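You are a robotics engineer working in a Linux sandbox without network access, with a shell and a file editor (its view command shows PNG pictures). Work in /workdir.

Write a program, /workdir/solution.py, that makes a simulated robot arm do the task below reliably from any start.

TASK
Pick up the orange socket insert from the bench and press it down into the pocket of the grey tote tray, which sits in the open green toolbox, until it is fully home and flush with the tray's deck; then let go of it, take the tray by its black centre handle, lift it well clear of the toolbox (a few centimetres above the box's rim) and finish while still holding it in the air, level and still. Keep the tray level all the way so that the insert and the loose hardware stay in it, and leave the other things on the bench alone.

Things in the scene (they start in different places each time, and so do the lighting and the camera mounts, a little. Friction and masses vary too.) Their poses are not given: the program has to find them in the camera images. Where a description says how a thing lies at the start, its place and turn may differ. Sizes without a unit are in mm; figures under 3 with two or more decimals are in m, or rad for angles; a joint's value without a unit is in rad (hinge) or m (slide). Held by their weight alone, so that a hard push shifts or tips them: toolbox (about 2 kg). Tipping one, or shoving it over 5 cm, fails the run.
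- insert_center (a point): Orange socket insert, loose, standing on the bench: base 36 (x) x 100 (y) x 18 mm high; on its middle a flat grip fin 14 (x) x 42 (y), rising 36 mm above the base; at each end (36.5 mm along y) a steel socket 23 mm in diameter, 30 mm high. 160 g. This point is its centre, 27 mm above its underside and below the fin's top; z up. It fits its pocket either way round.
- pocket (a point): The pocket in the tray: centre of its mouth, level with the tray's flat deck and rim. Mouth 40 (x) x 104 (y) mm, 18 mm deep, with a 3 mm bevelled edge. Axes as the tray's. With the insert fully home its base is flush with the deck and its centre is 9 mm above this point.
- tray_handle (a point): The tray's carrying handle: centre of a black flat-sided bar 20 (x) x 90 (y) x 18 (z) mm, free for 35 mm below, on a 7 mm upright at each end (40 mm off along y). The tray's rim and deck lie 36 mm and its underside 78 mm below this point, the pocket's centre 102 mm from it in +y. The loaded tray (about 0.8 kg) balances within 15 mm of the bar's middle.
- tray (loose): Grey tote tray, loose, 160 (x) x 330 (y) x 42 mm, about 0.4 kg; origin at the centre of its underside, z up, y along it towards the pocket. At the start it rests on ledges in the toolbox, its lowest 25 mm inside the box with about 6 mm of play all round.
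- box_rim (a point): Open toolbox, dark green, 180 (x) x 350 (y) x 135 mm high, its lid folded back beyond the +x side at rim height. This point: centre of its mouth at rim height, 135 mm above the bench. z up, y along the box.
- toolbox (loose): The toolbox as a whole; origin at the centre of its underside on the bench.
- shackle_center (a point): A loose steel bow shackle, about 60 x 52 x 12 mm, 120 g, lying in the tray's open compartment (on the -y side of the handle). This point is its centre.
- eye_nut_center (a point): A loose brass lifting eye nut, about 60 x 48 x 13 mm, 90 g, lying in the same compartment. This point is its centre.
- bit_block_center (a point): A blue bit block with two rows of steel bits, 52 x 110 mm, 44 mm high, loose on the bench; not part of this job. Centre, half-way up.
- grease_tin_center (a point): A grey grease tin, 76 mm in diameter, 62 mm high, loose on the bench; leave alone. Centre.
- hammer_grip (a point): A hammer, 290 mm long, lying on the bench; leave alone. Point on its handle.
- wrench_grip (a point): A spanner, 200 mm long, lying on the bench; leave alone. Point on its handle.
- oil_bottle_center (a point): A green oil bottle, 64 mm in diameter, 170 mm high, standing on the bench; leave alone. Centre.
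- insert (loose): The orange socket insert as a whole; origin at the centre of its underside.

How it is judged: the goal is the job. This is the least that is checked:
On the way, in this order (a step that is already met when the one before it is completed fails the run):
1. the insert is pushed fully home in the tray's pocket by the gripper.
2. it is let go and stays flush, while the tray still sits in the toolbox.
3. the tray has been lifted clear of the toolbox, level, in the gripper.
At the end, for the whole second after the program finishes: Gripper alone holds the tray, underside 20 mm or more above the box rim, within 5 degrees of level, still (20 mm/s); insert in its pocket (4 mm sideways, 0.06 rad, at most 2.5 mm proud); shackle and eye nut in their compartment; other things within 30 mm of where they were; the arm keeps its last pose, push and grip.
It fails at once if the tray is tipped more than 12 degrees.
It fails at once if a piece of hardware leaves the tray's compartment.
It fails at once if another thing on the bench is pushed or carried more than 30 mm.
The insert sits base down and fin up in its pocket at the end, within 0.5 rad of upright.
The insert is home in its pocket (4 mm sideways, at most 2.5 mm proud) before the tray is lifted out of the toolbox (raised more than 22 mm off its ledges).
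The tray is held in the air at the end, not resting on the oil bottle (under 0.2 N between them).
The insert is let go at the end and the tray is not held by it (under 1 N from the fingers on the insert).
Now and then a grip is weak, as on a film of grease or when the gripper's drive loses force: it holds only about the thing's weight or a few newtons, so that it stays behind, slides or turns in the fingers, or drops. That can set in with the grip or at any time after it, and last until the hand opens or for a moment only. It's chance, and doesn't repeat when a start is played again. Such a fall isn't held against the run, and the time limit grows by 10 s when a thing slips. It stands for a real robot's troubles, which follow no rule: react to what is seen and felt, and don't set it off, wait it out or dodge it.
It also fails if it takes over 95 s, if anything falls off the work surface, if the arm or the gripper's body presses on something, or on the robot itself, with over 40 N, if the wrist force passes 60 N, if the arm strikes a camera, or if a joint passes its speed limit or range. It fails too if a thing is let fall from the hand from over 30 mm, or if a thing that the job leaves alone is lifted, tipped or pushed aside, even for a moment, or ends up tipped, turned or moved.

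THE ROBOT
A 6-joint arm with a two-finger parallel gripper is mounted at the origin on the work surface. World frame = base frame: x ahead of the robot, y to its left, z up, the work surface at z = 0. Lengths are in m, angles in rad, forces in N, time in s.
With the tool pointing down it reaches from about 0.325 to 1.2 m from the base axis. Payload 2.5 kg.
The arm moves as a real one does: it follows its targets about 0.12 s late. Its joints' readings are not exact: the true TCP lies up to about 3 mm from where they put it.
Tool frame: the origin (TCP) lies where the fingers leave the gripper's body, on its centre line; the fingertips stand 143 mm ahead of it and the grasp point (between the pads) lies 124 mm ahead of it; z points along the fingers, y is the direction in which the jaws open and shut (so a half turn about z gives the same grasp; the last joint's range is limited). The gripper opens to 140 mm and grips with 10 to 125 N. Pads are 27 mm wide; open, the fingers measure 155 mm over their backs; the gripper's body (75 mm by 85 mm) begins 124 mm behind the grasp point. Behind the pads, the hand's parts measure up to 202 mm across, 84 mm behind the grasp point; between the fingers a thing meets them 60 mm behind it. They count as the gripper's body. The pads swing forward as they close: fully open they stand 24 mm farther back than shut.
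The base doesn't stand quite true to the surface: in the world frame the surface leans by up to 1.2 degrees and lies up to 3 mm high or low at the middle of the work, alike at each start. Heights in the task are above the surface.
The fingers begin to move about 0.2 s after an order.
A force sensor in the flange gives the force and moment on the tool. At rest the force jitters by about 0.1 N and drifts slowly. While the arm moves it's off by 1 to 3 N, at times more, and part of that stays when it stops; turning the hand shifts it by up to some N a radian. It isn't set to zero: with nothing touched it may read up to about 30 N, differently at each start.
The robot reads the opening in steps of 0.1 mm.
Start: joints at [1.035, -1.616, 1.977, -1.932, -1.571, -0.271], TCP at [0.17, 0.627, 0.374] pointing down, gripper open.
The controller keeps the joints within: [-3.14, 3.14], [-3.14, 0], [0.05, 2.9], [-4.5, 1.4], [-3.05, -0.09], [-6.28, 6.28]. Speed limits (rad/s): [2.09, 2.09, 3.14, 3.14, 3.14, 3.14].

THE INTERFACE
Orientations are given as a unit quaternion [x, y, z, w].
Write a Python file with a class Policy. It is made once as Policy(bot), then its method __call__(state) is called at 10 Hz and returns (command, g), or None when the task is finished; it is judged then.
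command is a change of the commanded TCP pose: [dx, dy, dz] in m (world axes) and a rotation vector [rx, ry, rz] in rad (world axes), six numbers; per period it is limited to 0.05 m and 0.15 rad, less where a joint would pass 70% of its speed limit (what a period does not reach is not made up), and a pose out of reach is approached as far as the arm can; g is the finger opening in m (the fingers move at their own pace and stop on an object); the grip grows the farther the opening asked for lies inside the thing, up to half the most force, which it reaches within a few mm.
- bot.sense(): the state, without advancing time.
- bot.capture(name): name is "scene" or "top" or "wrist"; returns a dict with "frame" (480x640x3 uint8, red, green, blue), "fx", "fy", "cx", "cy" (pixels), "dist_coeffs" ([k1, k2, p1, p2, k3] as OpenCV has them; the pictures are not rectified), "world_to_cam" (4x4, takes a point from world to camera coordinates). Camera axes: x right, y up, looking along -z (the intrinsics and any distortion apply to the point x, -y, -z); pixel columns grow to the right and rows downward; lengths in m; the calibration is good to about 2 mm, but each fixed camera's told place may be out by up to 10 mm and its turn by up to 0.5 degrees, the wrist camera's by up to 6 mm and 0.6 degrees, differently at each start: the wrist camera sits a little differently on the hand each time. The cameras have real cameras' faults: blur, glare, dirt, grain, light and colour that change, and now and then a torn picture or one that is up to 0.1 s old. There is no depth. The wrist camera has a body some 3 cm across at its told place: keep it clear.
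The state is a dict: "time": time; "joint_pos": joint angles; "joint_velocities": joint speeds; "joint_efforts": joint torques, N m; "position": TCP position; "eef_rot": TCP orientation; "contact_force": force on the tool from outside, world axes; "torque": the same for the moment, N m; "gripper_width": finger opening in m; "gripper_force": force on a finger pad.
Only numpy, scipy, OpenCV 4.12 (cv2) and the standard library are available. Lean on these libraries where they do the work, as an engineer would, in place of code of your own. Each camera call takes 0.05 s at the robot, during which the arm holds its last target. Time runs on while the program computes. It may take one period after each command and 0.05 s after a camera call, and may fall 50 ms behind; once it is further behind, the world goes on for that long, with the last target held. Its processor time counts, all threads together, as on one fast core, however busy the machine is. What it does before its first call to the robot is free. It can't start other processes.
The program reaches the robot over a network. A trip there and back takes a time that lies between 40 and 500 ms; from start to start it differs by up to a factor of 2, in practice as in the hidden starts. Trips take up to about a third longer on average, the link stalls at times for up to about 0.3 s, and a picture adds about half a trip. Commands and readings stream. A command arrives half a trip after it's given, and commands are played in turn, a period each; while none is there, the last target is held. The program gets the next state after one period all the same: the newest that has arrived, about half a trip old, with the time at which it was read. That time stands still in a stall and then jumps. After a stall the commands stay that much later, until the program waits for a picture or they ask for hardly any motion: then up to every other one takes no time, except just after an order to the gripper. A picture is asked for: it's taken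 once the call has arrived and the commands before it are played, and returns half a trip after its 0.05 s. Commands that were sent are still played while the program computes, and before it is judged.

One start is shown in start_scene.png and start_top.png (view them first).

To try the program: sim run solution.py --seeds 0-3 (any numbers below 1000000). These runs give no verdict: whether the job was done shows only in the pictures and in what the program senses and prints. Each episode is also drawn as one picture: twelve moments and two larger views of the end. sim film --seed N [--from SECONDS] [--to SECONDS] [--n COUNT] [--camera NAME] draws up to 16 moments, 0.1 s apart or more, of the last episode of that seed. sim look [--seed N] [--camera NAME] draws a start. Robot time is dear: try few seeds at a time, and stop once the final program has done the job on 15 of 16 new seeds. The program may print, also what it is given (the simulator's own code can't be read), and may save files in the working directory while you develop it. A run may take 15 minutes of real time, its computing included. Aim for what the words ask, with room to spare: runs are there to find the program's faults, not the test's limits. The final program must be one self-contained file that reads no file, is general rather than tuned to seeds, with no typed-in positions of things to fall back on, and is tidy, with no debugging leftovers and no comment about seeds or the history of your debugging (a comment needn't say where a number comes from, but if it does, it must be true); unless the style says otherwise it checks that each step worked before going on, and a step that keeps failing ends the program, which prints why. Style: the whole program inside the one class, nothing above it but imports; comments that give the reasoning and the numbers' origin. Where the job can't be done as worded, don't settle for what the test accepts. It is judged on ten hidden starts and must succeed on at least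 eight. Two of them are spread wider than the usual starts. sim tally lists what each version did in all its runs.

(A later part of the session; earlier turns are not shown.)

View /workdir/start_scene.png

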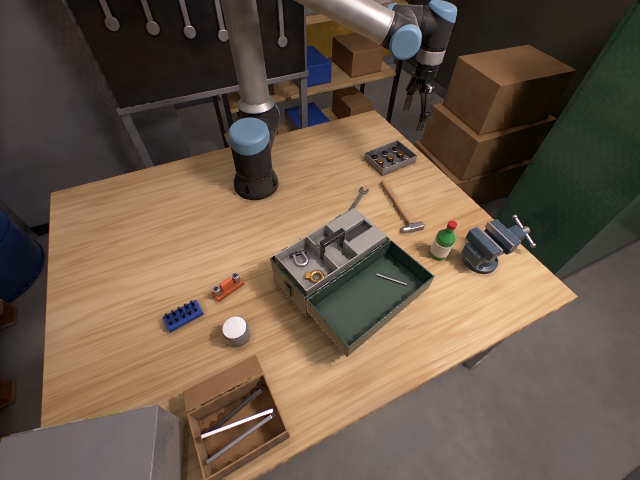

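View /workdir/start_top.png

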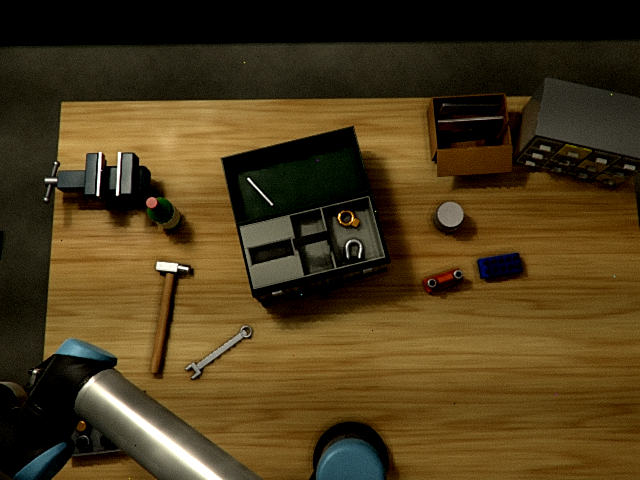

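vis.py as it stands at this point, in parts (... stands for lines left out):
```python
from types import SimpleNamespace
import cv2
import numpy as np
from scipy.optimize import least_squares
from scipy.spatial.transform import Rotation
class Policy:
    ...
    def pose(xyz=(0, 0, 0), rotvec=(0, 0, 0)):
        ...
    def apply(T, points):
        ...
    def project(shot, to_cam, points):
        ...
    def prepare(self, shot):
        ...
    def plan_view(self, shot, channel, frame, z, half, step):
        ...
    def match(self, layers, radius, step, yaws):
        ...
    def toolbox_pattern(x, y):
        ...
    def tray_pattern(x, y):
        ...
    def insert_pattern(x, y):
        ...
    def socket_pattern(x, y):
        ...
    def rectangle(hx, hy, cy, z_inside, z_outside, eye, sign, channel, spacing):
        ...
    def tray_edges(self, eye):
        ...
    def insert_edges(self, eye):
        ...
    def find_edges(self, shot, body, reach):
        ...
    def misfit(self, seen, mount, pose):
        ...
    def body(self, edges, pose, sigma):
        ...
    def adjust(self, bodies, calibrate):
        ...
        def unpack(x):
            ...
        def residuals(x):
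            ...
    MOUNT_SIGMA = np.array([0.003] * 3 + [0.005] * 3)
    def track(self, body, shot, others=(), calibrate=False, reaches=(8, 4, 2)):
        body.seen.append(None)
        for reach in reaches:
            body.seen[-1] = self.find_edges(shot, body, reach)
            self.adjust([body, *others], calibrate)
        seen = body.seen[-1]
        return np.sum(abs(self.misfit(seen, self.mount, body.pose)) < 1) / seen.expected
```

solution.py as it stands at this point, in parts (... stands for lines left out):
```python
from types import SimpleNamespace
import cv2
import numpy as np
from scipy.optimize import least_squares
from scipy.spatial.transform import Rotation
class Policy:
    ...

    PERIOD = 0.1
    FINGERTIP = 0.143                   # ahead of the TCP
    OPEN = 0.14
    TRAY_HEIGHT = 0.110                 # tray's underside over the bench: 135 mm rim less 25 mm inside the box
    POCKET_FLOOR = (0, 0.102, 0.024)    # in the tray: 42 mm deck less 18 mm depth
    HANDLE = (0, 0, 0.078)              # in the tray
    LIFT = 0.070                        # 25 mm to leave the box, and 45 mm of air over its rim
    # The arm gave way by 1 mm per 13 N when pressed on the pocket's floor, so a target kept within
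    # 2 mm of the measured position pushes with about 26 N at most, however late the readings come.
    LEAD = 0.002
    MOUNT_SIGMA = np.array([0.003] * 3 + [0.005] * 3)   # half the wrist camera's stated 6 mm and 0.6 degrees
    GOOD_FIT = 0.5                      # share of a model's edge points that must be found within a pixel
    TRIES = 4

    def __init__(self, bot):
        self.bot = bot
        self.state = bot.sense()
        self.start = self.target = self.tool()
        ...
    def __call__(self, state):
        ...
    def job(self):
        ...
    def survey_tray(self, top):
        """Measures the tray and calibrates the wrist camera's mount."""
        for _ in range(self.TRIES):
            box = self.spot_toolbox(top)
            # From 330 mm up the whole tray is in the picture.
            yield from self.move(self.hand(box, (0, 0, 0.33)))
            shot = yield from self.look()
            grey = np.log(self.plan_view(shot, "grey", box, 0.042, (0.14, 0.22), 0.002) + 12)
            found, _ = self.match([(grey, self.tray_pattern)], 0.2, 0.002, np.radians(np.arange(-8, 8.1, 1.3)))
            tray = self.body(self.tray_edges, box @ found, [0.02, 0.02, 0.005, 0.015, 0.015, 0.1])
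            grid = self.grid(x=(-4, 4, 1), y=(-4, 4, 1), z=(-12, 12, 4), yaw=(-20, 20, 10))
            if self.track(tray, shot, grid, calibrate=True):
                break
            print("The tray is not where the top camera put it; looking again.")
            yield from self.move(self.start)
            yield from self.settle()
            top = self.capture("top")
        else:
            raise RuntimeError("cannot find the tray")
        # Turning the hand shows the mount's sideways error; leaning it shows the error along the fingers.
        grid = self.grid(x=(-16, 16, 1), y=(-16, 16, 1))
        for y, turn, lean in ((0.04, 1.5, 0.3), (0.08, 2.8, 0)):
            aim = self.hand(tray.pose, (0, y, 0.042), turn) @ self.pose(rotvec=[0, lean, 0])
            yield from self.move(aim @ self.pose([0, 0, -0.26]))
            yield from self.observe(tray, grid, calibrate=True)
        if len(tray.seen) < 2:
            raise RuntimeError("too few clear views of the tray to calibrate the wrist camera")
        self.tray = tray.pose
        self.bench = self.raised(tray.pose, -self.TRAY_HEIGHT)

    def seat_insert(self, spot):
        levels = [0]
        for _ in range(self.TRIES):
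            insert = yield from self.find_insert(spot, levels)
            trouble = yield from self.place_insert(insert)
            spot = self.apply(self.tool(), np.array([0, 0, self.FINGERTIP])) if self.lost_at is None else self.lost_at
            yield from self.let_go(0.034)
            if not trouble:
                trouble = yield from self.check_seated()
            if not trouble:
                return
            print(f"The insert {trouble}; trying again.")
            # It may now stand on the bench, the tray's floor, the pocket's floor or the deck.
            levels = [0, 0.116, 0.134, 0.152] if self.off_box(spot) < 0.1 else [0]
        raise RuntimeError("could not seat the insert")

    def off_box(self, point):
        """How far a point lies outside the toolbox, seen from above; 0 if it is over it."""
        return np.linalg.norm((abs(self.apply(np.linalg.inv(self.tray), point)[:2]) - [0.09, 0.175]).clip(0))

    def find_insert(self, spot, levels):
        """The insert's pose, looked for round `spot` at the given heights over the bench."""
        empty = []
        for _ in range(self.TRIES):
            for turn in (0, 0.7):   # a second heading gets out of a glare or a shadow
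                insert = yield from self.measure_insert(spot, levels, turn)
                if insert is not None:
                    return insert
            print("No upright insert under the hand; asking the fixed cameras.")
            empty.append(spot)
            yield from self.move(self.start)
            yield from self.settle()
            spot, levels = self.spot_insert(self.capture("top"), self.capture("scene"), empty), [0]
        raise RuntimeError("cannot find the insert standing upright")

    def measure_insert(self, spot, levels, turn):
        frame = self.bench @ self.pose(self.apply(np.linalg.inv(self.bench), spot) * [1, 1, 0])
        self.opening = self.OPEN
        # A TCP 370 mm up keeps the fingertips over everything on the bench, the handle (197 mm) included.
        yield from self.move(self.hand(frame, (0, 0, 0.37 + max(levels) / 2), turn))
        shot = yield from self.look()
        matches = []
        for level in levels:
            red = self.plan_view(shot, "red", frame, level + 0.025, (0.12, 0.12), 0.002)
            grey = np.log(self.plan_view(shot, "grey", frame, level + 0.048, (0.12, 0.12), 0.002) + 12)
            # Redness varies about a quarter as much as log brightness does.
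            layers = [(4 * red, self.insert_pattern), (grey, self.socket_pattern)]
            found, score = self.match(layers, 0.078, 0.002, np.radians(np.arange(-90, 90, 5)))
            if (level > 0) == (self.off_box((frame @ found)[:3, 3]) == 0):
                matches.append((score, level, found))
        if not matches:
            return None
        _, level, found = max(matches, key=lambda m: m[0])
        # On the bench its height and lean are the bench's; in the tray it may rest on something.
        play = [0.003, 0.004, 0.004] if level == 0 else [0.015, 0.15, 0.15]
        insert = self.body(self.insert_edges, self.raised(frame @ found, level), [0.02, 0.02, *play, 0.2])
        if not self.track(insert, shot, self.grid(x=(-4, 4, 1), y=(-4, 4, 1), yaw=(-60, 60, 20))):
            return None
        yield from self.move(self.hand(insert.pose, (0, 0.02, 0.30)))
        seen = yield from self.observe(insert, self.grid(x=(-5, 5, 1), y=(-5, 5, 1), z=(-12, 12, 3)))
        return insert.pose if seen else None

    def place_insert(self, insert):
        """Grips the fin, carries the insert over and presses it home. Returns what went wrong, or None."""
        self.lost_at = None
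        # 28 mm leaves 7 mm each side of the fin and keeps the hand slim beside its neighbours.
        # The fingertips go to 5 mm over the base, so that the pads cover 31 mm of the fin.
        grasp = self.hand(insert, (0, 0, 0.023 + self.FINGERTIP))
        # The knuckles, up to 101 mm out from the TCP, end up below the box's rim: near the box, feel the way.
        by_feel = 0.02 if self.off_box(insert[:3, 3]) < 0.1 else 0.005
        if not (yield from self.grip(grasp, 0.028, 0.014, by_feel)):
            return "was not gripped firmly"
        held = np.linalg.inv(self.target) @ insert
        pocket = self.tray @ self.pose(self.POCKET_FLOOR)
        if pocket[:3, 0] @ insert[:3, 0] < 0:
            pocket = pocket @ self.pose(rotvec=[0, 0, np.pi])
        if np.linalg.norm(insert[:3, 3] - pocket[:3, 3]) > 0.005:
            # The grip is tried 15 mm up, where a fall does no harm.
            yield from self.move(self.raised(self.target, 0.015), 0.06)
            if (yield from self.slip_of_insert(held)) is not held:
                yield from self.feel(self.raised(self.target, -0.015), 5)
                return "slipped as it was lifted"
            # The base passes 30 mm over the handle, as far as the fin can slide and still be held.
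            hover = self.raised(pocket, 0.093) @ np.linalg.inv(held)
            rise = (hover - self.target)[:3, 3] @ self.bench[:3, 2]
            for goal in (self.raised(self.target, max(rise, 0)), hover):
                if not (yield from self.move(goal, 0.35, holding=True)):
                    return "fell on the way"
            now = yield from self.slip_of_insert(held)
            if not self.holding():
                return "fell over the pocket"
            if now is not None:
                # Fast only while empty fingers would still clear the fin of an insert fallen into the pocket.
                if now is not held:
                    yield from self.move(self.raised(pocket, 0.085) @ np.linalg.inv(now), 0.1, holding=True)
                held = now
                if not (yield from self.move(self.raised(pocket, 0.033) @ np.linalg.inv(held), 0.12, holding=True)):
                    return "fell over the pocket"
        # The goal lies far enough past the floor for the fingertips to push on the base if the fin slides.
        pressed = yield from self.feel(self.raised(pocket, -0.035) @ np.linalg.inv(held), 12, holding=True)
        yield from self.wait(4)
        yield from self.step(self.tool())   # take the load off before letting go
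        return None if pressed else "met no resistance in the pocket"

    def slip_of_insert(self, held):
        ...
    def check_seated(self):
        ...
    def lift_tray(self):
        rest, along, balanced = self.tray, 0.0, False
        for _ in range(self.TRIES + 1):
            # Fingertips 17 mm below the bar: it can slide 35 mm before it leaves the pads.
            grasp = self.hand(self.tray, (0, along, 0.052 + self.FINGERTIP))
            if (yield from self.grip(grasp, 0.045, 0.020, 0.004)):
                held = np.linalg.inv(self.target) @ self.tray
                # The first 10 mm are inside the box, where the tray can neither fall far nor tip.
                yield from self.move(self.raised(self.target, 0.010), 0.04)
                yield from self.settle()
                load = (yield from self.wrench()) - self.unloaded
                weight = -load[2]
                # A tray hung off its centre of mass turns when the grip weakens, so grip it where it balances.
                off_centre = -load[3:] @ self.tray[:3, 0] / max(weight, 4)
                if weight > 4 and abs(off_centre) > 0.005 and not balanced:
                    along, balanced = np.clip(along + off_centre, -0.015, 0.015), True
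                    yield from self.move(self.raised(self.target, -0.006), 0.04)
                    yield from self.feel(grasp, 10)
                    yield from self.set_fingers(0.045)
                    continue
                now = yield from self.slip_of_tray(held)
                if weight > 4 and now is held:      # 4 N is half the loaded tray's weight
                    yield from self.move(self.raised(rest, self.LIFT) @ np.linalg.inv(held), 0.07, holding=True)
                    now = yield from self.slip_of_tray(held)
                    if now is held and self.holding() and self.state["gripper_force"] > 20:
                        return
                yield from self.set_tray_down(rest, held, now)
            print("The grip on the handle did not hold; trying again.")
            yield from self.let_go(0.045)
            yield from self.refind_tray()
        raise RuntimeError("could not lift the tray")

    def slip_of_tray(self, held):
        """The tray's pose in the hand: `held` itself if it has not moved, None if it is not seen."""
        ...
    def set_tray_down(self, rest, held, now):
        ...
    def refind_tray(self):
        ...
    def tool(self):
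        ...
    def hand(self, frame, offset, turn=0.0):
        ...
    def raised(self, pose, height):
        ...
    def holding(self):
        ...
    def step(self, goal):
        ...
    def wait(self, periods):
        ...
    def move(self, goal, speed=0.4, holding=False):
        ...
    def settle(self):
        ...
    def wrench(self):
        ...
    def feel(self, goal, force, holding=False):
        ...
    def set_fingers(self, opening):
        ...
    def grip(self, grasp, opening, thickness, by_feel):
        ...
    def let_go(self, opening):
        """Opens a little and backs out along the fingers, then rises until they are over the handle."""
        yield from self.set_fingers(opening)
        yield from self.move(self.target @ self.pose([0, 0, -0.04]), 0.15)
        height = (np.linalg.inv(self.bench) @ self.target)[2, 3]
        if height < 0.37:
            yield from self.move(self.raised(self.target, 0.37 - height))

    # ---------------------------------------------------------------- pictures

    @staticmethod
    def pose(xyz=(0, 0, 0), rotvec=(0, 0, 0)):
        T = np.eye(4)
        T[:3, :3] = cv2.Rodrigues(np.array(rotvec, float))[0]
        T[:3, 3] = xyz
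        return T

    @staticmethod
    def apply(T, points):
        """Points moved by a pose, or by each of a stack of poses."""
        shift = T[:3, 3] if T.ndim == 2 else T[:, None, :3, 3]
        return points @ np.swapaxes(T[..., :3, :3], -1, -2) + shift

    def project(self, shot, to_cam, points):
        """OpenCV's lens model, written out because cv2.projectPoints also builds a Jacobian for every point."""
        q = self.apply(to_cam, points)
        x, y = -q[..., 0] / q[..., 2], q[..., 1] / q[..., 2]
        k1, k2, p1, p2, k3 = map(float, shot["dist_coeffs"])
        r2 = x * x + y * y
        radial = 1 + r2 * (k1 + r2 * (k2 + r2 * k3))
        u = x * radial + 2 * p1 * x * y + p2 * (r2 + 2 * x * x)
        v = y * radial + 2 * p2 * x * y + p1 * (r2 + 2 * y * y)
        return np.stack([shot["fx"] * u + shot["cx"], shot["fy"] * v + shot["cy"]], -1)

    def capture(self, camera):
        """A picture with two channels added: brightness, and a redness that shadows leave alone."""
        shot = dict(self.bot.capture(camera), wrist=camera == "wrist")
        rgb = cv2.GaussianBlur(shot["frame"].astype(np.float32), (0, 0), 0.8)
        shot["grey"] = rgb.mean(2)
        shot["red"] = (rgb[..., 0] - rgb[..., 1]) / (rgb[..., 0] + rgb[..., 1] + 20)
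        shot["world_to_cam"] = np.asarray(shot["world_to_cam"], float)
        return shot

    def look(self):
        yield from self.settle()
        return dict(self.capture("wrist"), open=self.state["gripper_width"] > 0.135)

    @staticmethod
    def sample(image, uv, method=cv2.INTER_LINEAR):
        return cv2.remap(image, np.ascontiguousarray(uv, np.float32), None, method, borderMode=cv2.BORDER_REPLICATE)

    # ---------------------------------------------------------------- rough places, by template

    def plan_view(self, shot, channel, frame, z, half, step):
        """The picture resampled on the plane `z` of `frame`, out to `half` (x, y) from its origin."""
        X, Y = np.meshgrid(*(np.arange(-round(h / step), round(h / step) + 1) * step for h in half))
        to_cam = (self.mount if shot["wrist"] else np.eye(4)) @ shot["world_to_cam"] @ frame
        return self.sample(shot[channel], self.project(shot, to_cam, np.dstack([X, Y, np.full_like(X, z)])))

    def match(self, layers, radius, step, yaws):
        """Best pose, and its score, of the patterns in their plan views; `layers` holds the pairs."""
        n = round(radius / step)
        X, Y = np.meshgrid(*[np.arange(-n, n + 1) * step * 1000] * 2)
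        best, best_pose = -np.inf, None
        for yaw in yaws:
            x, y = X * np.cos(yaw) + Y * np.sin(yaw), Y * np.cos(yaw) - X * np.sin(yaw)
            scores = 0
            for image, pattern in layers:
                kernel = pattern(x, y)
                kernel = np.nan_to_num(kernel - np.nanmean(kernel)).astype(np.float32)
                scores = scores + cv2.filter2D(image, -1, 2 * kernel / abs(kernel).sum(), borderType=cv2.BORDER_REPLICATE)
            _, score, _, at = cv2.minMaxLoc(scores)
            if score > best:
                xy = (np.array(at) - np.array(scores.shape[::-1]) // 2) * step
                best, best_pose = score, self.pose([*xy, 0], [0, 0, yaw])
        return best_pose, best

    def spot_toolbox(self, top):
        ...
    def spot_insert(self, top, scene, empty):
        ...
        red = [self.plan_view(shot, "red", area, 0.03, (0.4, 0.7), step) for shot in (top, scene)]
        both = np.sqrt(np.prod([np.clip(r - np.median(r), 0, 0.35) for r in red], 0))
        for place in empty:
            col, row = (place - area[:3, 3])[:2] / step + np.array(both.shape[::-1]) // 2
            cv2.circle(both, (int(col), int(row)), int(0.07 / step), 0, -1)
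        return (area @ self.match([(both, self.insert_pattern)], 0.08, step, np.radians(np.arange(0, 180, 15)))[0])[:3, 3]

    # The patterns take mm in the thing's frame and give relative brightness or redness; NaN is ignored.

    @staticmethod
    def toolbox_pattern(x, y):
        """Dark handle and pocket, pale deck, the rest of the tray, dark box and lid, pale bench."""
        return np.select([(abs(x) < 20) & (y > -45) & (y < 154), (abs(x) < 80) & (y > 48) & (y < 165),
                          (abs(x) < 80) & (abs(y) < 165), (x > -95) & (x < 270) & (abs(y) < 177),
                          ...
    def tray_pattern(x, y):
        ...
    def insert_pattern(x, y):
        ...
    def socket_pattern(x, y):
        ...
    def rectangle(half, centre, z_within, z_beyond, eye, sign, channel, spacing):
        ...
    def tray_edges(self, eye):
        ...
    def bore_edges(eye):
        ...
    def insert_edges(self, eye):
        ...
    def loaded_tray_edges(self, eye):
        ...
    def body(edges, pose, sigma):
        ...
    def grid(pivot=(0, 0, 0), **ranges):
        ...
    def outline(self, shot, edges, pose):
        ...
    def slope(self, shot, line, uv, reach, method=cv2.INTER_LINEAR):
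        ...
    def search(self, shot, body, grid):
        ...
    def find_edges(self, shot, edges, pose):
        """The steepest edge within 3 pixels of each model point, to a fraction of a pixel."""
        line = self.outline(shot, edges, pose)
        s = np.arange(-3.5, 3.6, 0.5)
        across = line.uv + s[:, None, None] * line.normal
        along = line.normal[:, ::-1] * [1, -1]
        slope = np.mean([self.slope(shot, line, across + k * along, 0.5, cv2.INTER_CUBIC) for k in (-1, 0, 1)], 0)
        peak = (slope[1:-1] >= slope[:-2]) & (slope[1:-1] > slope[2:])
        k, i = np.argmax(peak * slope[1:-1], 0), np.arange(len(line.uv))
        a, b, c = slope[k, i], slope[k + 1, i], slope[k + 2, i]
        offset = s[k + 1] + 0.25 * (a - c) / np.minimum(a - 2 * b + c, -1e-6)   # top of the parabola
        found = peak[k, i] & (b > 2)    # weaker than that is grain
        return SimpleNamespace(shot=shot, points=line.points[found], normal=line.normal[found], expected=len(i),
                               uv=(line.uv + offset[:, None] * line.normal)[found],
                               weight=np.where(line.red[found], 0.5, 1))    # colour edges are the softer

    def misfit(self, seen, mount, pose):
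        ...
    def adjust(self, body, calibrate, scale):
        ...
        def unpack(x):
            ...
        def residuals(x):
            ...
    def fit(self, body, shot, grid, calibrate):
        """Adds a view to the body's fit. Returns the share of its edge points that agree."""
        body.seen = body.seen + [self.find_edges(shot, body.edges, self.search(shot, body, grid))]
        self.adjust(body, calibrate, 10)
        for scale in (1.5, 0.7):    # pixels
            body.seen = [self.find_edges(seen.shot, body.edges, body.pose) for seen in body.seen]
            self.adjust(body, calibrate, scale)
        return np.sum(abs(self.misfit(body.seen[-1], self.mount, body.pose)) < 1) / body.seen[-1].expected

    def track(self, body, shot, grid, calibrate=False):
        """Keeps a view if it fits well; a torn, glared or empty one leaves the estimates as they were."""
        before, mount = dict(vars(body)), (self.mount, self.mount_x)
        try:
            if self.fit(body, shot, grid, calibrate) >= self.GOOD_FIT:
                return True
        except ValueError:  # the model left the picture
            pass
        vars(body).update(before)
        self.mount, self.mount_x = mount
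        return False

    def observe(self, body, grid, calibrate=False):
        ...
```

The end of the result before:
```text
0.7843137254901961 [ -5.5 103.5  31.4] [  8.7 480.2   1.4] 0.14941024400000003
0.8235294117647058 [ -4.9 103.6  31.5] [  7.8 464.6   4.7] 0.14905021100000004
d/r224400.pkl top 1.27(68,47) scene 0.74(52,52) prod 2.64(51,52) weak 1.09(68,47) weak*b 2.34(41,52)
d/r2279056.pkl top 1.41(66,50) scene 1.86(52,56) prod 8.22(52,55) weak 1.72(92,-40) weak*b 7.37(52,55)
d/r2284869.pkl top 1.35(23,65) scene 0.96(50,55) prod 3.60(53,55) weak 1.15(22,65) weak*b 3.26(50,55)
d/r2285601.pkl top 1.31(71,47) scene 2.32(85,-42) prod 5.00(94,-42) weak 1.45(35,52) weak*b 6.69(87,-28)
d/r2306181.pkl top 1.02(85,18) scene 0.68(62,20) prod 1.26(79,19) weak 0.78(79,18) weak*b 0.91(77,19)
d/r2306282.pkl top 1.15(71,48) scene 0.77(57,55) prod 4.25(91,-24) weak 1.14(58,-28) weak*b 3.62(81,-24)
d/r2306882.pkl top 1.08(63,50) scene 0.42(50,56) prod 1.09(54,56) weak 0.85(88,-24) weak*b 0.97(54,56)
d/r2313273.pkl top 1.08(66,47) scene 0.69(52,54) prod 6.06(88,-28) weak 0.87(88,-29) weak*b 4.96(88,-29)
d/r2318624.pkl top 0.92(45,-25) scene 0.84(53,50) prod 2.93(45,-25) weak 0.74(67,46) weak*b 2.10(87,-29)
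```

```bash
cd /workdir; python3 - <<'E'
s=open('t3.py').read()
s=s[:s.index("d,P,shot")]+s[s.index('# coarse'):s.index("    R=[P.plan")]+'''    def red(i,off):
        k=shot(i);rgb=cv2.GaussianBlur(k['frame'].astype(np.float32),(0,0),.8);k['x']=(rgb[...,0]-rgb[...,1])/(rgb[...,0]+rgb[...,1]+off)
        r=P.plan_view(k,'x',area,.03,(.4,.7),st);return np.clip(r-np.median(r),0,.35)
    def ncc(img):
        n=20;X,Y=np.meshgrid(*[np.arange(-n,n+1)*st*1000]*2);out=[]
        for yaw in yaws:
            x,y=X*np.cos(yaw)+Y*np.sin(yaw),Y*np.cos(yaw)-X*np.sin(yaw);k=P.insert_pattern(x,y);m=np.isfinite(k).astype(np.float32);k=np.nan_to_num(k-np.nanmean(k)).astype(np.float32);m/=m.sum()
            v=cv2.filter2D(img*img,-1,m)-cv2.filter2D(img,-1,m)**2
            out.append(cv2.filter2D(img,-1,k*m)/np.sqrt((v.clip(0)+1e-4)*(k*k*m).sum()))
        return np.max(out,0).clip(0)
    o=[f[3:-4]]
    for off in (20,100):
        R=[red(0,off),red(1,off)]
        a=smap(R[0],P.insert_pattern,st,yaws).max(0).clip(0);b=cv2.dilate(smap(R[1],P.insert_pattern,st,yaws).max(0).clip(0),np.ones((11,11)))
        na=ncc(R[0]);nb=cv2.dilate(ncc(R[1]),np.ones((11,11)))
        o+=['| prod',ratio(a*b,true,st),'ncc',ratio(na*nb,true,st),'mix',ratio(a*na**2*nb,true,st)]
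    print(*o)
'''
open('t4.py','w').write(s)
E
python3 t4.py
```

```text
224400 | prod 2.64(51,52) ncc 1.10(62,36) mix 1.97(62,36) | prod 3.87(51,53) ncc 1.38(64,36) mix 2.12(67,47)
2279056 | prod 8.22(52,55) ncc 2.37(52,54) mix 4.37(66,50) | prod 10.27(51,55) ncc 2.43(52,55) mix 5.86(67,50)
2284869 | prod 3.60(53,55) ncc 1.05(53,55) mix 5.17(64,50) | prod 4.59(52,56) ncc 1.25(53,56) mix 8.31(32,53)
2285601 | prod 5.00(94,-42) ncc 1.69(94,-42) mix 4.46(94,-42) | prod 9.66(94,-42) ncc 1.89(94,-42) mix 9.72(94,-42)
2306181 | prod 1.26(79,19) ncc 1.03(63,39) mix 1.12(64,39) | prod 2.69(74,54) ncc 1.36(63,39) mix 2.73(63,39)
2306282 | prod 4.25(91,-24) ncc 1.50(47,56) mix 2.13(71,48) | prod 9.95(91,-24) ncc 1.70(46,56) mix 3.13(71,49)
2306882 | prod 1.09(54,56) ncc 1.09(54,56) mix 1.69(64,50) | prod 2.71(63,50) ncc 1.67(64,50) mix 1.54(63,50)
2313273 | prod 6.06(88,-28) ncc 1.42(26,53) mix 2.18(88,-28) | prod 16.66(56,56) ncc 2.62(27,53) mix 11.14(27,53)
2318624 | prod 2.93(45,-25) ncc 0.96(46,-25) mix 0.73(45,-25) | prod 2.51(66,45) ncc 1.01(66,45) mix 0.77(66,45)
```

```bash
cd /workdir; python3 - <<'E'
s=open('solution.py').read()
def rep(a,b):
    global s
    assert s.count(a)==1,(s.count(a),a)
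    s=s.replace(a,b)
def cut(a,b,new):
    global s
    assert s.count(a)==1 and s.count(b)==1,(a,b)
    s=s[:s.index(a)]+new+s[s.index(b):]
cut("    def seat_insert(","    def place_insert(",'''    def seat_insert(self, spot):
        for _ in range(self.TRIES):
            insert = yield from self.find_insert(spot)
            trouble = yield from self.place_insert(insert)
            spot = self.state["position"] if self.lost_at is None else self.lost_at
            yield from self.let_go(0.034)
            if not trouble:
                trouble = yield from self.check_seated()
            if not trouble:
                return
            print(f"The insert {trouble}; trying again.")
        raise RuntimeError("could not seat the insert")

    def off_box(self, point):
        """How far a point lies outside the toolbox, seen from above; 0 if it is over it."""
        return np.linalg.norm((abs(self.apply(np.linalg.inv(self.tray), point)[:2]) - [0.09, 0.175]).clip(0))

    def find_insert(self, spot):
        """The insert's pose: at or near `spot` if it is there, else wherever the fixed cameras see it."""
        empty = []
        for _ in range(3):
            measure = self.measure_in_pocket if self.off_box(spot) == 0 else self.measure_on_bench
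            for turn in (0, 0.7):   # a second heading gets out of a glare or a shadow
                insert = yield from measure(spot, turn)
                if insert is None:
                    continue
                # A second, closer view from straight along the fin confirms and sharpens the first.
                yield from self.move(self.hand(insert.pose, (0, 0.02, 0.30)))
                if (yield from self.observe(insert, self.grid(x=(-5, 5, 1), y=(-5, 5, 1), z=(-12, 12, 3)))):
                    return insert.pose
            print("No upright insert under the hand; asking the fixed cameras.")
            yield from self.move(self.start)
            yield from self.settle()
            top, scene = self.capture("top"), self.capture("scene")
            latest, spot = spot, self.spot_insert(top, scene, empty)
            if np.linalg.norm((spot - latest)[:2]) < 0.04:
                empty.append(spot)
                spot = self.spot_insert(top, scene, empty)
        raise RuntimeError("cannot find the insert standing upright on the bench or in the pocket")

    def measure_on_bench(self, spot, turn):
        frame = self.bench @ self.pose(self.apply(np.linalg.inv(self.bench), spot) * [1, 1, 0])
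        shot = yield from self.look_from(self.hand(frame, (0, 0, self.CRUISE), turn))
        red = self.plan_view(shot, "red", frame, 0.025, (0.12, 0.12), 0.002)
        grey = np.log(self.plan_view(shot, "grey", frame, 0.048, (0.12, 0.12), 0.002) + 12)
        # Redness varies less than log brightness does, so it gets more weight.
        layers = [(4 * red, self.insert_pattern), (grey, self.socket_pattern)]
        found = self.match(layers, 0.078, 0.002, np.radians(np.arange(-90, 90, 5)))
        # Its height and lean are the bench's.
        insert = self.body(self.insert_edges, frame @ found, [0.02, 0.02, 0.003, 0.004, 0.004, 0.2])
        return insert if self.track(insert, shot, self.grid(x=(-4, 4, 1), y=(-4, 4, 1), yaw=(-60, 60, 20))) else None

    def measure_in_pocket(self, _spot, turn):
        """A dropped insert may lie cocked in the pocket: find its bores first, then swing the base under them."""
        shot = yield from self.look_from(self.hand(self.tray, (0, 0.08, 0.30), turn))
        bores = self.body(self.bore_edges, self.tray @ self.pose(self.POCKET_FLOOR), np.ones(6))
        guess = self.search(shot, bores, self.grid(x=(-27, 27, 1.5), y=(-15, 15, 1.5), z=(0, 24, 6), yaw=(-80, 80, 40)))
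        insert = self.body(self.insert_edges, guess, [0.02, 0.02, 0.01, 0.2, 0.3, 0.1])
        grid = self.grid(x=(-1, 1, 1), y=(-1, 1, 1), pitch=(-240, 240, 40), roll=(-600, 600, 40), pivot=(0, 0, 0.048))
        return insert if self.track(insert, shot, grid) else None

''')
rep('''    LIFT = 0.070 ''','''    CRUISE = 0.37                       # TCP height that keeps the fingertips 30 mm over the handle's top
    LIFT = 0.070 ''')
rep('''        if height < 0.37:
            yield from self.move(self.raised(self.target, 0.37 - height))''','''        if height < self.CRUISE:
            yield from self.move(self.raised(self.target, self.CRUISE - height))''')
rep('''            yield from self.move(self.hand(box, (0, 0, 0.33)))
            shot = yield from self.look()
''','''            shot = yield from self.look_from(self.hand(box, (0, 0, 0.33)))
''')
rep("found, _ = self.match([(grey, self.tray_pattern)]","found = self.match([(grey, self.tray_pattern)]")
rep('''        return dict(self.capture("wrist"), open=self.state["gripper_width"] > 0.135)
''','''        return dict(self.capture("wrist"), open=self.state["gripper_width"] > 0.135)

    def look_from(self, pose):
        """A picture from `pose`, with the fingers wide open and so out of the way."""
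        self.opening = self.OPEN
        yield from self.move(pose)
        yield from self.set_fingers(self.OPEN)
        return (yield from self.look())
''')
rep("self.move(goal, 0.35, holding=True)","self.move(goal, 0.45, holding=True)")
rep("if np.linalg.norm(insert[:3, 3] - pocket[:3, 3]) > 0.005:","if np.linalg.norm(insert[:3, 3] - pocket[:3, 3]) > 0.005 or insert[:3, 2] @ pocket[:3, 2] < np.cos(0.1):")
rep('''        shot["red"] = (rgb[..., 0] - rgb[..., 1]) / (rgb[..., 0] + rgb[..., 1] + 20)
''','''        # The floor on the divisor mutes dark pixels, which a red glare tints strongly in the fixed cameras.
        shot["red"] = (rgb[..., 0] - rgb[..., 1]) / (rgb[..., 0] + rgb[..., 1] + (20 if shot["wrist"] else 100))
''')
cut("    def match(","    # The patterns take mm",'''    @staticmethod
    def contrast(image, pattern, radius, step, yaws):
        """For each yaw and each place in a plan view, how much higher the pattern's high parts are than its low."""
        n = round(radius / step)
        X, Y = np.meshgrid(*[np.arange(-n, n + 1) * step * 1000] * 2)
        scores = []
        for yaw in yaws:
            kernel = pattern(X * np.cos(yaw) + Y * np.sin(yaw), Y * np.cos(yaw) - X * np.sin(yaw))
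            kernel = np.nan_to_num(kernel - np.nanmean(kernel)).astype(np.float32)
            scores.append(cv2.filter2D(image, -1, 2 * kernel / abs(kernel).sum(), borderType=cv2.BORDER_REPLICATE))
        return np.array(scores)

    def match(self, layers, radius, step, yaws):
        """The pose at which the patterns best match their plan views; `layers` holds (view, pattern) pairs."""
        scores = sum(self.contrast(image, pattern, radius, step, yaws) for image, pattern in layers)
        k, row, col = np.unravel_index(np.argmax(scores), scores.shape)
        xy = (np.array([col, row]) - np.array(scores.shape[:0:-1]) // 2) * step
        return self.pose([*xy, 0], [0, 0, yaws[k]])

    def spot_toolbox(self, top):
        """Rough pose of the tray, searched for over the bench in front of the arm."""
        area = self.pose([0.6, 0, self.TRAY_HEIGHT])
        grey = np.log(self.plan_view(top, "grey", area, 0.04, (0.4, 0.6), 0.008) + 12)
        return area @ self.match([(grey, self.toolbox_pattern)], 0.37, 0.008, np.radians(np.arange(0, 360, 5)))

    def spot_insert(self, top, scene, empty):
        """Rough place of the insert on the bench in front of the arm, away from the places known to be `empty`.

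        Only something low and red shows at the same place in both plan views: parallax parts the
        bottle's cap, and glare belongs to one camera.
        """
        area, step = self.pose([0.6, 0, 0]), 0.004
        scores = []
        for shot in (top, scene):
            red = self.plan_view(shot, "red", area, 0.03, (0.4, 0.7), step)
            red = np.clip(red - np.median(red), 0, 0.35)    # the cap must not win by being redder still
            scores.append(self.contrast(red, self.insert_pattern, 0.08, step, np.radians(np.arange(0, 180, 15))).max(0))
        # The two cameras' calibration errors part the views by some 20 mm.
        both = scores[0].clip(0) * cv2.dilate(scores[1].clip(0), np.ones((11, 11)))
        centre = np.array(both.shape[::-1]) // 2
        for place in empty:
            col, row = (place - area[:3, 3])[:2] / step + centre
            cv2.circle(both, (int(col), int(row)), int(0.07 / step), 0, -1)
        return area[:3, 3] + [*(cv2.minMaxLoc(both)[3] - centre) * step, 0]

''')
rep('''        return SimpleNamespace(shot=shot, points=line.points[found], normal=line.normal[found], expected=len(i),
                               uv=(line.uv + offset[:, None] * line.normal)[found],
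                               weight=np.where(line.red[found], 0.5, 1))    # colour edges are the softer
''','''        weight = np.where(line.red, 0.5, 1)     # colour edges are the softer
        return SimpleNamespace(shot=shot, points=line.points[found], normal=line.normal[found], weight=weight[found],
                               uv=(line.uv + offset[:, None] * line.normal)[found], expected=np.sum(weight ** 2))
''')
rep('''        return np.sum(abs(self.misfit(body.seen[-1], self.mount, body.pose)) < 1) / body.seen[-1].expected
''','''        seen = body.seen[-1]
        return np.sum(seen.weight[abs(self.misfit(seen, self.mount, body.pose)) < 1] ** 2) / max(seen.expected, 20)
''')
rep("Returns the share of its edge points that agree.","Returns the weighted share of its edge points (20 at least) that agree.")
rep("GOOD_FIT = 0.5 ","GOOD_FIT = 0.55")
rep('''        except ValueError:  # the model left''','''        except (ValueError, cv2.error):     # the model left''')
open('solution.py','w').write(s)
E
cat > drop2.py <<'E'

_B3=Policy
class Policy(_B3):
    done2=False;cnt2=0
    def __call__(s,st):
        r=super().__call__(st)
        if r is None: return r
        c,g=r
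        if not s.done2 and g==0 and s.seated is not None:
            p=s.apply(np.linalg.inv(s.tray),st['position'])
            if p[2]>0.195+ZDROP: s.done2=True;s.cnt2=NDROP;print('TRAY DROP at',p)
        if s.cnt2>0: s.cnt2-=1;g=GDROP
        return c,g
E
(cat solution.py wrap.py; sed "s/YDROP/0.05/" drop.py; sed "s/ZDROP/0.05/;s/NDROP/3/;s/GDROP/0.03/" drop2.py) > dev0.py; sim run dev0.py --seeds 7,9 | sed 's/ cpu0.[012].//' | grep -v "tray #[234] \|#[567] "
```

```text
seed 7: ran (94.38 s, 1.66 s of it while the program computed)
  peaks (forces smoothed over 0.04 s; joint_speed as a share of its limit): {'wrist_N': 27.68, 'joint_speed': 0.41}
  printed:
      18.5 feel False left 0.2 took 1.3
      19.4 grip True 0.0119 61.139
      23.6 feel False left 0.2 took 3.3
    The insert slipped as it was lifted; trying again.
      26.6 inse #8 q0.86 [ 495 -325   -8] dev [  0.3   0.    0.7   0.1   0.6 -15.2]
      28.4 inse #9 q0.86 [ 495 -325   -8] dev [  0.1  -0.1   0.8  -0.6   2.3 -14.2]
      31.7 feel False left 0.3 took 1.3
      32.6 grip True 0.0119 61.1695
      33.4 inse #10 q0.98 [ 495 -326    6] dev [ -0.1  -0.6   0.1 -23.9   0.5   0.3]
    DROP at [-0.003  0.053  0.283]
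      36.8 inse #11 q0.45 [610 143 242] dev [ 1.9  1.1 17.6 44.2 -0.7  0.1]
      37.1 inse #12 q0.41 [610 143 242] dev [ 1.9  0.9 17.2 43.6 -0.5 -0.1]
    The insert fell over the pocket; trying again.
      39.3 inse #13 q0.87 [606 145 133] dev [-3.   2.   1.5 34.3 61.6  0. ]
      40.1 inse #14 q0.87 [606 145 133] dev [-3.5  1.7  1.  23.6 71.8 -0.6]
      46.4 feel False left 0.6 took 4.5
      47.3 grip True 0.0116 63.3409
      47.8 feel True left 35.9 took 0.5
      50.4 tray #15 q0.98 [591  44 106] dev [0.  0.2 0.3 0.3 0.8 0.6]
      50.8 bore #16 q0.94 [606 143 131] dev [-1.2 -1.4 -0.9  0.1 -0.  -1. ]
      53.7 feel False left 0.7 took 1.0
      54.6 grip True 0.0181 63.02
      55.7 load [ 0.537  0.348 -8.899  0.042 -0.048 -0.004] off -5.5
      56.8 feel False left 0.7 took 0.8
      58.6 feel False left 0.3 took 1.1
      59.5 grip True 0.0181 63.0911
      60.5 load [-0.294  0.4   -8.54  -0.014 -0.01  -0.002] off 1.4
      60.5 load #17 q0.98 [591  44 115] dev [ 0.2 -0.4 -0.1 -3.  -1.6 -1.8]
    TRAY DROP at [-0.    -0.005  0.247]
      62.7 load #18 q0.51 [592  55 146] dev [ -1.9  11.  -30.2 156.6   1.4  -2.1]
      63.0 load #19 q0.50 [592  55 146] dev [ -1.9  11.3 -30.2 162.    1.6  -2.2]
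    The grip on the handle did not hold; trying again.
      65.1 tray #20 q0.98 [588  43 106] dev [-3.4 -1.6 -0.4 -0.6 -0.7 -2.5]
      68.2 feel False left 0.2 took 1.1
      69.2 grip True 0.0181 63.0371
      70.2 load [ 0.018  0.632 -8.943 -0.014 -0.081  0.008] off 0.1
      70.3 load #21 q0.47 [588  45 106] dev [ 0.8  1.7 -9.4 78.1 -0.1 -0.5]
      70.7 load #22 q0.51 [588  45 106] dev [ 0.8  1.5 -8.9 73.9  0.4 -0.4]
      72.4 feel True left 2.8 took 1.7
    The grip on the handle did not hold; trying again.
      74.5 tray #23 q0.99 [592  44 106] dev [ 4.1  1.2  0.2  0.1  0.8 -0.2]
      77.6 feel False left 0.2 took 1.1
      78.5 grip True 0.0181 62.9997
      79.5 load [-0.254  0.001 -8.797 -0.039 -0.088 -0.005] off 2.8
      79.7 load #24 q0.54 [592  45 106] dev [ 0.8  1.6 -9.1 73.8  0.2 -0.4]
      80.0 load #25 q0.54 [592  45 106] dev [ 0.8  1.6 -9.3 75.5  0.8 -1. ]
      81.7 feel True left 3.1 took 1.6
    The grip on the handle did not hold; trying again.
      83.7 tray #26 q0.98 [592  44 106] dev [ 0.3  0.1  0.  -0.1  0.5 -0.1]
      86.7 feel False left 0.2 took 1.1
      87.6 grip True 0.0181 63.0372
      88.6 load [ 0.01  -0.018 -8.524 -0.021 -0.078 -0.008] off 1.0
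      88.8 load #27 q0.54 [593  45 107] dev [ 0.8  1.6 -9.  72.2 -0.1 -0.4]
      89.2 load #28 q0.54 [593  45 107] dev [ 0.8  1.6 -8.8 70.8  0.2 -0.4]
      90.8 feel True left 3.0 took 1.6
    The grip on the handle did not hold; trying again.
      92.8 tray #29 q0.98 [593  44 106] dev [ 0.2  0.1 -0.  -0.   0.2 -0.1]
    Giving up: could not lift the tray
    saved /workdir/d/r2397048.pkl t=92.8
seed 9: ran (68.86 s, 1.37 s of it while the program computed)
  peaks (forces smoothed over 0.04 s; joint_speed as a share of its limit): {'wrist_N': 26.29, 'joint_speed': 0.4}
  printed:
      18.0 feel False left 0.7 took 1.2
      18.9 grip True 0.0118 61.2557
    DROP at [-0.005  0.064  0.283]
      23.5 inse #8 q0.44 [632 274 200] dev [  1.5   8.2 -26.5 -68.1   0.3  -0.6]
      23.9 inse #9 q0.53 [631 274 194] dev [  1.    8.3 -32.  -50.4   0.8  -0.8]
    The insert fell over the pocket; trying again.
      26.0 inse #10 q0.84 [629 271 135] dev [  0.6   0.7   2.1  25.4 -14.9  -2.2]
      27.0 inse #11 q0.78 [629 270 134] dev [  0.8  -0.    1.    7.8 -21.9  -0.4]
      33.0 feel False left 0.2 took 4.3
      33.9 grip True 0.0116 62.8748
      34.3 feel True left 36.2 took 0.4
      37.0 tray #12 q0.97 [637 166 108] dev [ 0.3  0.1  0.3  0.1  1.1 -1.3]
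      37.4 bore #13 q0.94 [631 269 133] dev [ 0.8  1.9 -0.4 -0.1  0.  -0.7]
      40.5 feel False left 0.2 took 1.1
      41.4 grip True 0.0181 63.3113
      42.4 load [-0.199  0.19  -8.496 -0.032 -0.031 -0.022] off 3.9
      42.6 load #14 q0.99 [636 166 116] dev [ 0.3 -0.1 -0.5  3.8  0.7 -0.5]
    TRAY DROP at [-0.     0.     0.248]
      44.6 load #15 q0.45 [639 156 143] dev [   1.1   -8.9  -34.2 -137.    -2.3   13.8]
      44.9 load #16 q0.44 [639 156 143] dev [   1.1   -8.9  -34.3 -135.9   -2.3   13.9]
    The grip on the handle did not hold; trying again.
      47.1 tray #17 q0.78 [634 165 108] dev [-2.3 -1.   0.  -0.1  0.5 19.8]
      50.1 feel False left 0.6 took 1.0
      51.0 grip True 0.0181 63.2148
      52.0 load [ 1.566  0.308 -2.466  0.065 -0.525  0.031] off -9.1
      52.2 load #18 q0.90 [635 165 106] dev [  0.2  -0.1 -11.4  13.    9.9  -1.5]
      53.4 feel False left 0.2 took 1.1
    The grip on the handle did not hold; trying again.
      55.4 tray #19 q0.92 [635 165 108] dev [ 0.3  0.   0.2  0.1  0.3 -1.1]
      58.5 feel False left 0.2 took 1.2
      59.4 grip True 0.0181 63.2781
      60.4 load [-0.32  -0.314 -8.511 -0.063 -0.026  0.021] off 7.6
      61.5 feel False left 0.5 took 0.8
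      63.2 feel False left 0.5 took 1.0
      64.1 grip True 0.0181 63.0221
      65.1 load [ 0.28   0.089 -8.149 -0.005 -0.008 -0.001] off 0.7
      65.3 load #20 q0.97 [634 164 112] dev [-0.2 -0.2 -4.7 11.6 12.4 -3.2]
      67.3 load #21 q1.00 [636 165 172] dev [-0.1 -0.1 -4.6 13.  11.7 -3. ]
    Done: the insert is home and the tray is held level over the box.
    saved /workdir/d/r2391973.pkl t=67.3
seed 7 drawn, picture: /workdir/pics/film_25_7.png
seed 9 drawn, picture: /workdir/pics/film_25_9.png
2 run
```

```bash
cd /workdir; python3 - <<'E'
s=open('solution.py').read()
def rep(a,b):
    global s
    assert s.count(a)==1,(s.count(a),a)
    s=s.replace(a,b)
rep('''            yield from self.let_go(0.045)
            yield from self.refind_tray()
''','''            yield from self.let_go(0.045)
            trouble = yield from self.check_seated()    # a fall shakes the insert as well as the tray
            if trouble:
                print(f"The insert {trouble}; seating it again.")
                yield from self.seat_insert(self.apply(self.tray, np.array(self.POCKET_FLOOR)))
''')
rep('''            if (yield from self.slip_of_insert(held)) is not held:
                yield from self.feel(self.raised(self.target, -0.015), 5)
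                return''','''            now = yield from self.slip_of_insert(held)
            if now is not held:
                gap = 0.015 if now is None else (self.target @ now - insert)[:3, 3] @ self.bench[:3, 2]
                yield from self.feel(self.raised(self.target, -np.clip(gap, 0.001, 0.015)), 5)
                return''')
rep('''                if weight > 4 and abs(off_centre) > 0.005 and not balanced:
''','''                # That takes some 5 s and the lift another 5, so it is left out once the 95 s are running short.
                if weight > 4 and abs(off_centre) > 0.005 and not balanced and self.state["time"] < 75:
''')
rep("for _ in range(self.TRIES + 1):","for _ in range(self.TRIES + 1):     # one more, for the regrip that balances it")
open('solution.py','w').write(s)
E
(cat solution.py wrap.py; sed "s/ZDROP/0.05/;s/NDROP/3/;s/GDROP/0.03/" drop2.py) > dev0.py; sim run dev0.py --seeds 7,0 | sed 's/ cpu0.[012].//' | grep -v "tray #[234] \|#[56] "
```

```text
seed 7: ran (68.73 s, 4.26 s of it while the program computed)
  peaks (forces smoothed over 0.04 s; joint_speed as a share of its limit): {'wrist_N': 27.37, 'joint_speed': 0.41}
  printed:
      18.6 feel False left 0.3 took 1.3
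      19.4 grip True 0.0119 61.1404
      20.4 inse #7 q0.98 [ 495 -327    7] dev [ -0.   -0.7   0.4 -25.5   0.5   0.3]
      23.8 inse #8 q0.83 [609 145 226] dev [ 0.8  2.3  1.9 21.4 -1.   0.5]
      31.0 feel True left 33.8 took 6.2
      33.4 tray #9 q0.78 [591  44 106] dev [0.  0.1 0.3 0.3 1.  0. ]
      33.9 bore #10 q0.94 [609 145 131] dev [ 1.5  0.8 -1.  -0.1  0.1 -0.4]
      36.8 feel False left 0.6 took 1.0
      37.8 grip True 0.0181 63.1238
      38.7 load [ 0.117 -0.139 -8.975  0.016 -0.043 -0.   ] off -2.6
      38.9 load #11 q0.98 [591  44 115] dev [ 0.2 -0.2 -0.3 -1.2 -0.9 -1.2]
    TRAY DROP at [-0.     0.     0.247]
      40.9 load #12 q0.47 [593  53 147] dev [ -0.2   9.4 -29.9  52.8   2.   13.7]
      41.2 load #13 q0.43 [595  53 145] dev [  2.4   9.7 -31.   62.4   2.6  12.8]
    The grip on the handle did not hold; trying again.
      43.4 tray #14 q0.76 [590  46 106] dev [-1.6  1.4 -0.2 -0.5  0.4 15.5]
      43.9 bore #15 q0.42 [606 140 132] dev [ 2.  -6.   0.7  0.3  0.1 -7.7]
      44.2 bore #16 q0.44 [606 140 133] dev [ 1.8 -6.1  1.1  0.3  0.1 -5.5]
    The insert is not seen in its pocket; seating it again.
      45.0 inse #17 q0.35 [617 161 133] dev [  16.9    3.6    1.5  126.5 -367.2    5.8]
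      46.5 inse #18 q0.38 [603 163 128] dev [   8.8    3.    -3.8  112.7 -187.8   -0. ]
    No upright insert under the hand; asking the fixed cameras.
      53.1 inse #21 q0.44 [615 107  -3] dev [  7.9   7.4   0.1   0.   -0.  -27.9]
      55.0 inse #22 q0.20 [508  94  -2] dev [ 2.5 -0.2  0.3  0.1 -0.  87.6]
    No upright insert under the hand; asking the fixed cameras.
      61.5 inse #25 q0.36 [665 464   2] dev [ -2.2  -4.1  -0.2   0.1  -0.  -55. ]
      63.4 inse #26 q0.30 [480 516   6] dev [  2.5   2.2   2.6  -0.1  -0.2 -70.1]
    No upright insert under the hand; asking the fixed cameras.
    Giving up: cannot find the insert standing upright on the bench or in the pocket
    saved /workdir/d/r2412717.pkl t=66.2
seed 0: ran (83.84 s, 4.01 s of it while the program computed)
  peaks (forces smoothed over 0.04 s; joint_speed as a share of its limit): {'wrist_N': 25.83, 'joint_speed': 0.43}
  printed:
      18.7 feel False left 0.6 took 1.5
      19.7 grip True 0.0119 61.3078
      20.6 inse #7 q1.00 [ 610 -305    5] dev [  0.1  -3.    0.1 -44.8   0.4  -0.1]
      24.5 inse #8 q0.92 [605 275 222] dev [ 0.2 -0.8 -3.5  9.9 -0.  -0.2]
      33.5 feel True left 32.4 took 7.9
      36.2 tray #9 q0.82 [580 179 108] dev [ 0.5 -0.   0.1  0.1  1.  -0.5]
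      36.6 bore #10 q0.90 [605 278 130] dev [ 0.4  0.4 -3.1 -0.1 -0.  -0.5]
      39.8 feel False left 0.6 took 1.1
      40.7 grip True 0.0181 63.37
      41.7 load [-0.285 -0.09  -8.545 -0.045 -0.014  0.016] off 4.7
      41.9 load #11 q0.75 [580 178 119] dev [  0.6  -0.9   1.5 -13.8  -2.    1. ]
    TRAY DROP at [-0.   -0.    0.25]
      44.1 load #12 q0.41 [581 185 151] dev [ -1.4   6.2 -26.8  20.   -2.7  -2.2]
      44.6 load #13 q0.45 [581 185 151] dev [ -1.4   6.4 -27.4  27.5  -2.9  -1.4]
    The grip on the handle did not hold; trying again.
      46.8 tray #14 q1.00 [584 177 108] dev [ 4.2 -1.1  0.5  0.5  1.1 -6.1]
      47.2 bore #15 q0.25 [613 279 158] dev [ 2.   5.1 24.  -0.3  0.1 -7.6]
      47.5 bore #16 q0.23 [613 279 161] dev [ 2.3  4.7 26.9 -0.2  0.1 -2.2]
    The insert is not seen in its pocket; seating it again.
      48.6 inse #17 q0.45 [632 270 135] dev [  12.9    7.9    2.1  135.6 -272.8  -25.6]
      50.2 inse #18 q0.39 [622 288 160] dev [  29.5    7.7    8.   165.2 -672.4    8.4]
    No upright insert under the hand; asking the fixed cameras.
      59.8 inse #21 q0.41 [ 931 -388  -16] dev [  0.9  -1.4  -0.4   0.    0.6 -60.2]
      61.7 inse #22 q0.42 [ 931 -388  -14] dev [  0.4  -0.5   1.3  -0.3  -0.4 -60. ]
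    No upright insert under the hand; asking the fixed cameras.
      73.7 inse #25 q0.30 [ 927 -286  -12] dev [ 0.6 -1.9  1.5 -0.3  0.  41. ]
      75.7 inse #26 q0.43 [ 940 -286  -14] dev [  1.6   0.    0.   -0.2  -1.  -46.1]
    No upright insert under the hand; asking the fixed cameras.
    Giving up: cannot find the insert standing upright on the bench or in the pocket
    saved /workdir/d/r2414536.pkl t=81.4
seed 0 drawn, picture: /workdir/pics/film_27_0.png
seed 7 drawn, picture: /workdir/pics/film_27_7.png
2 run
```

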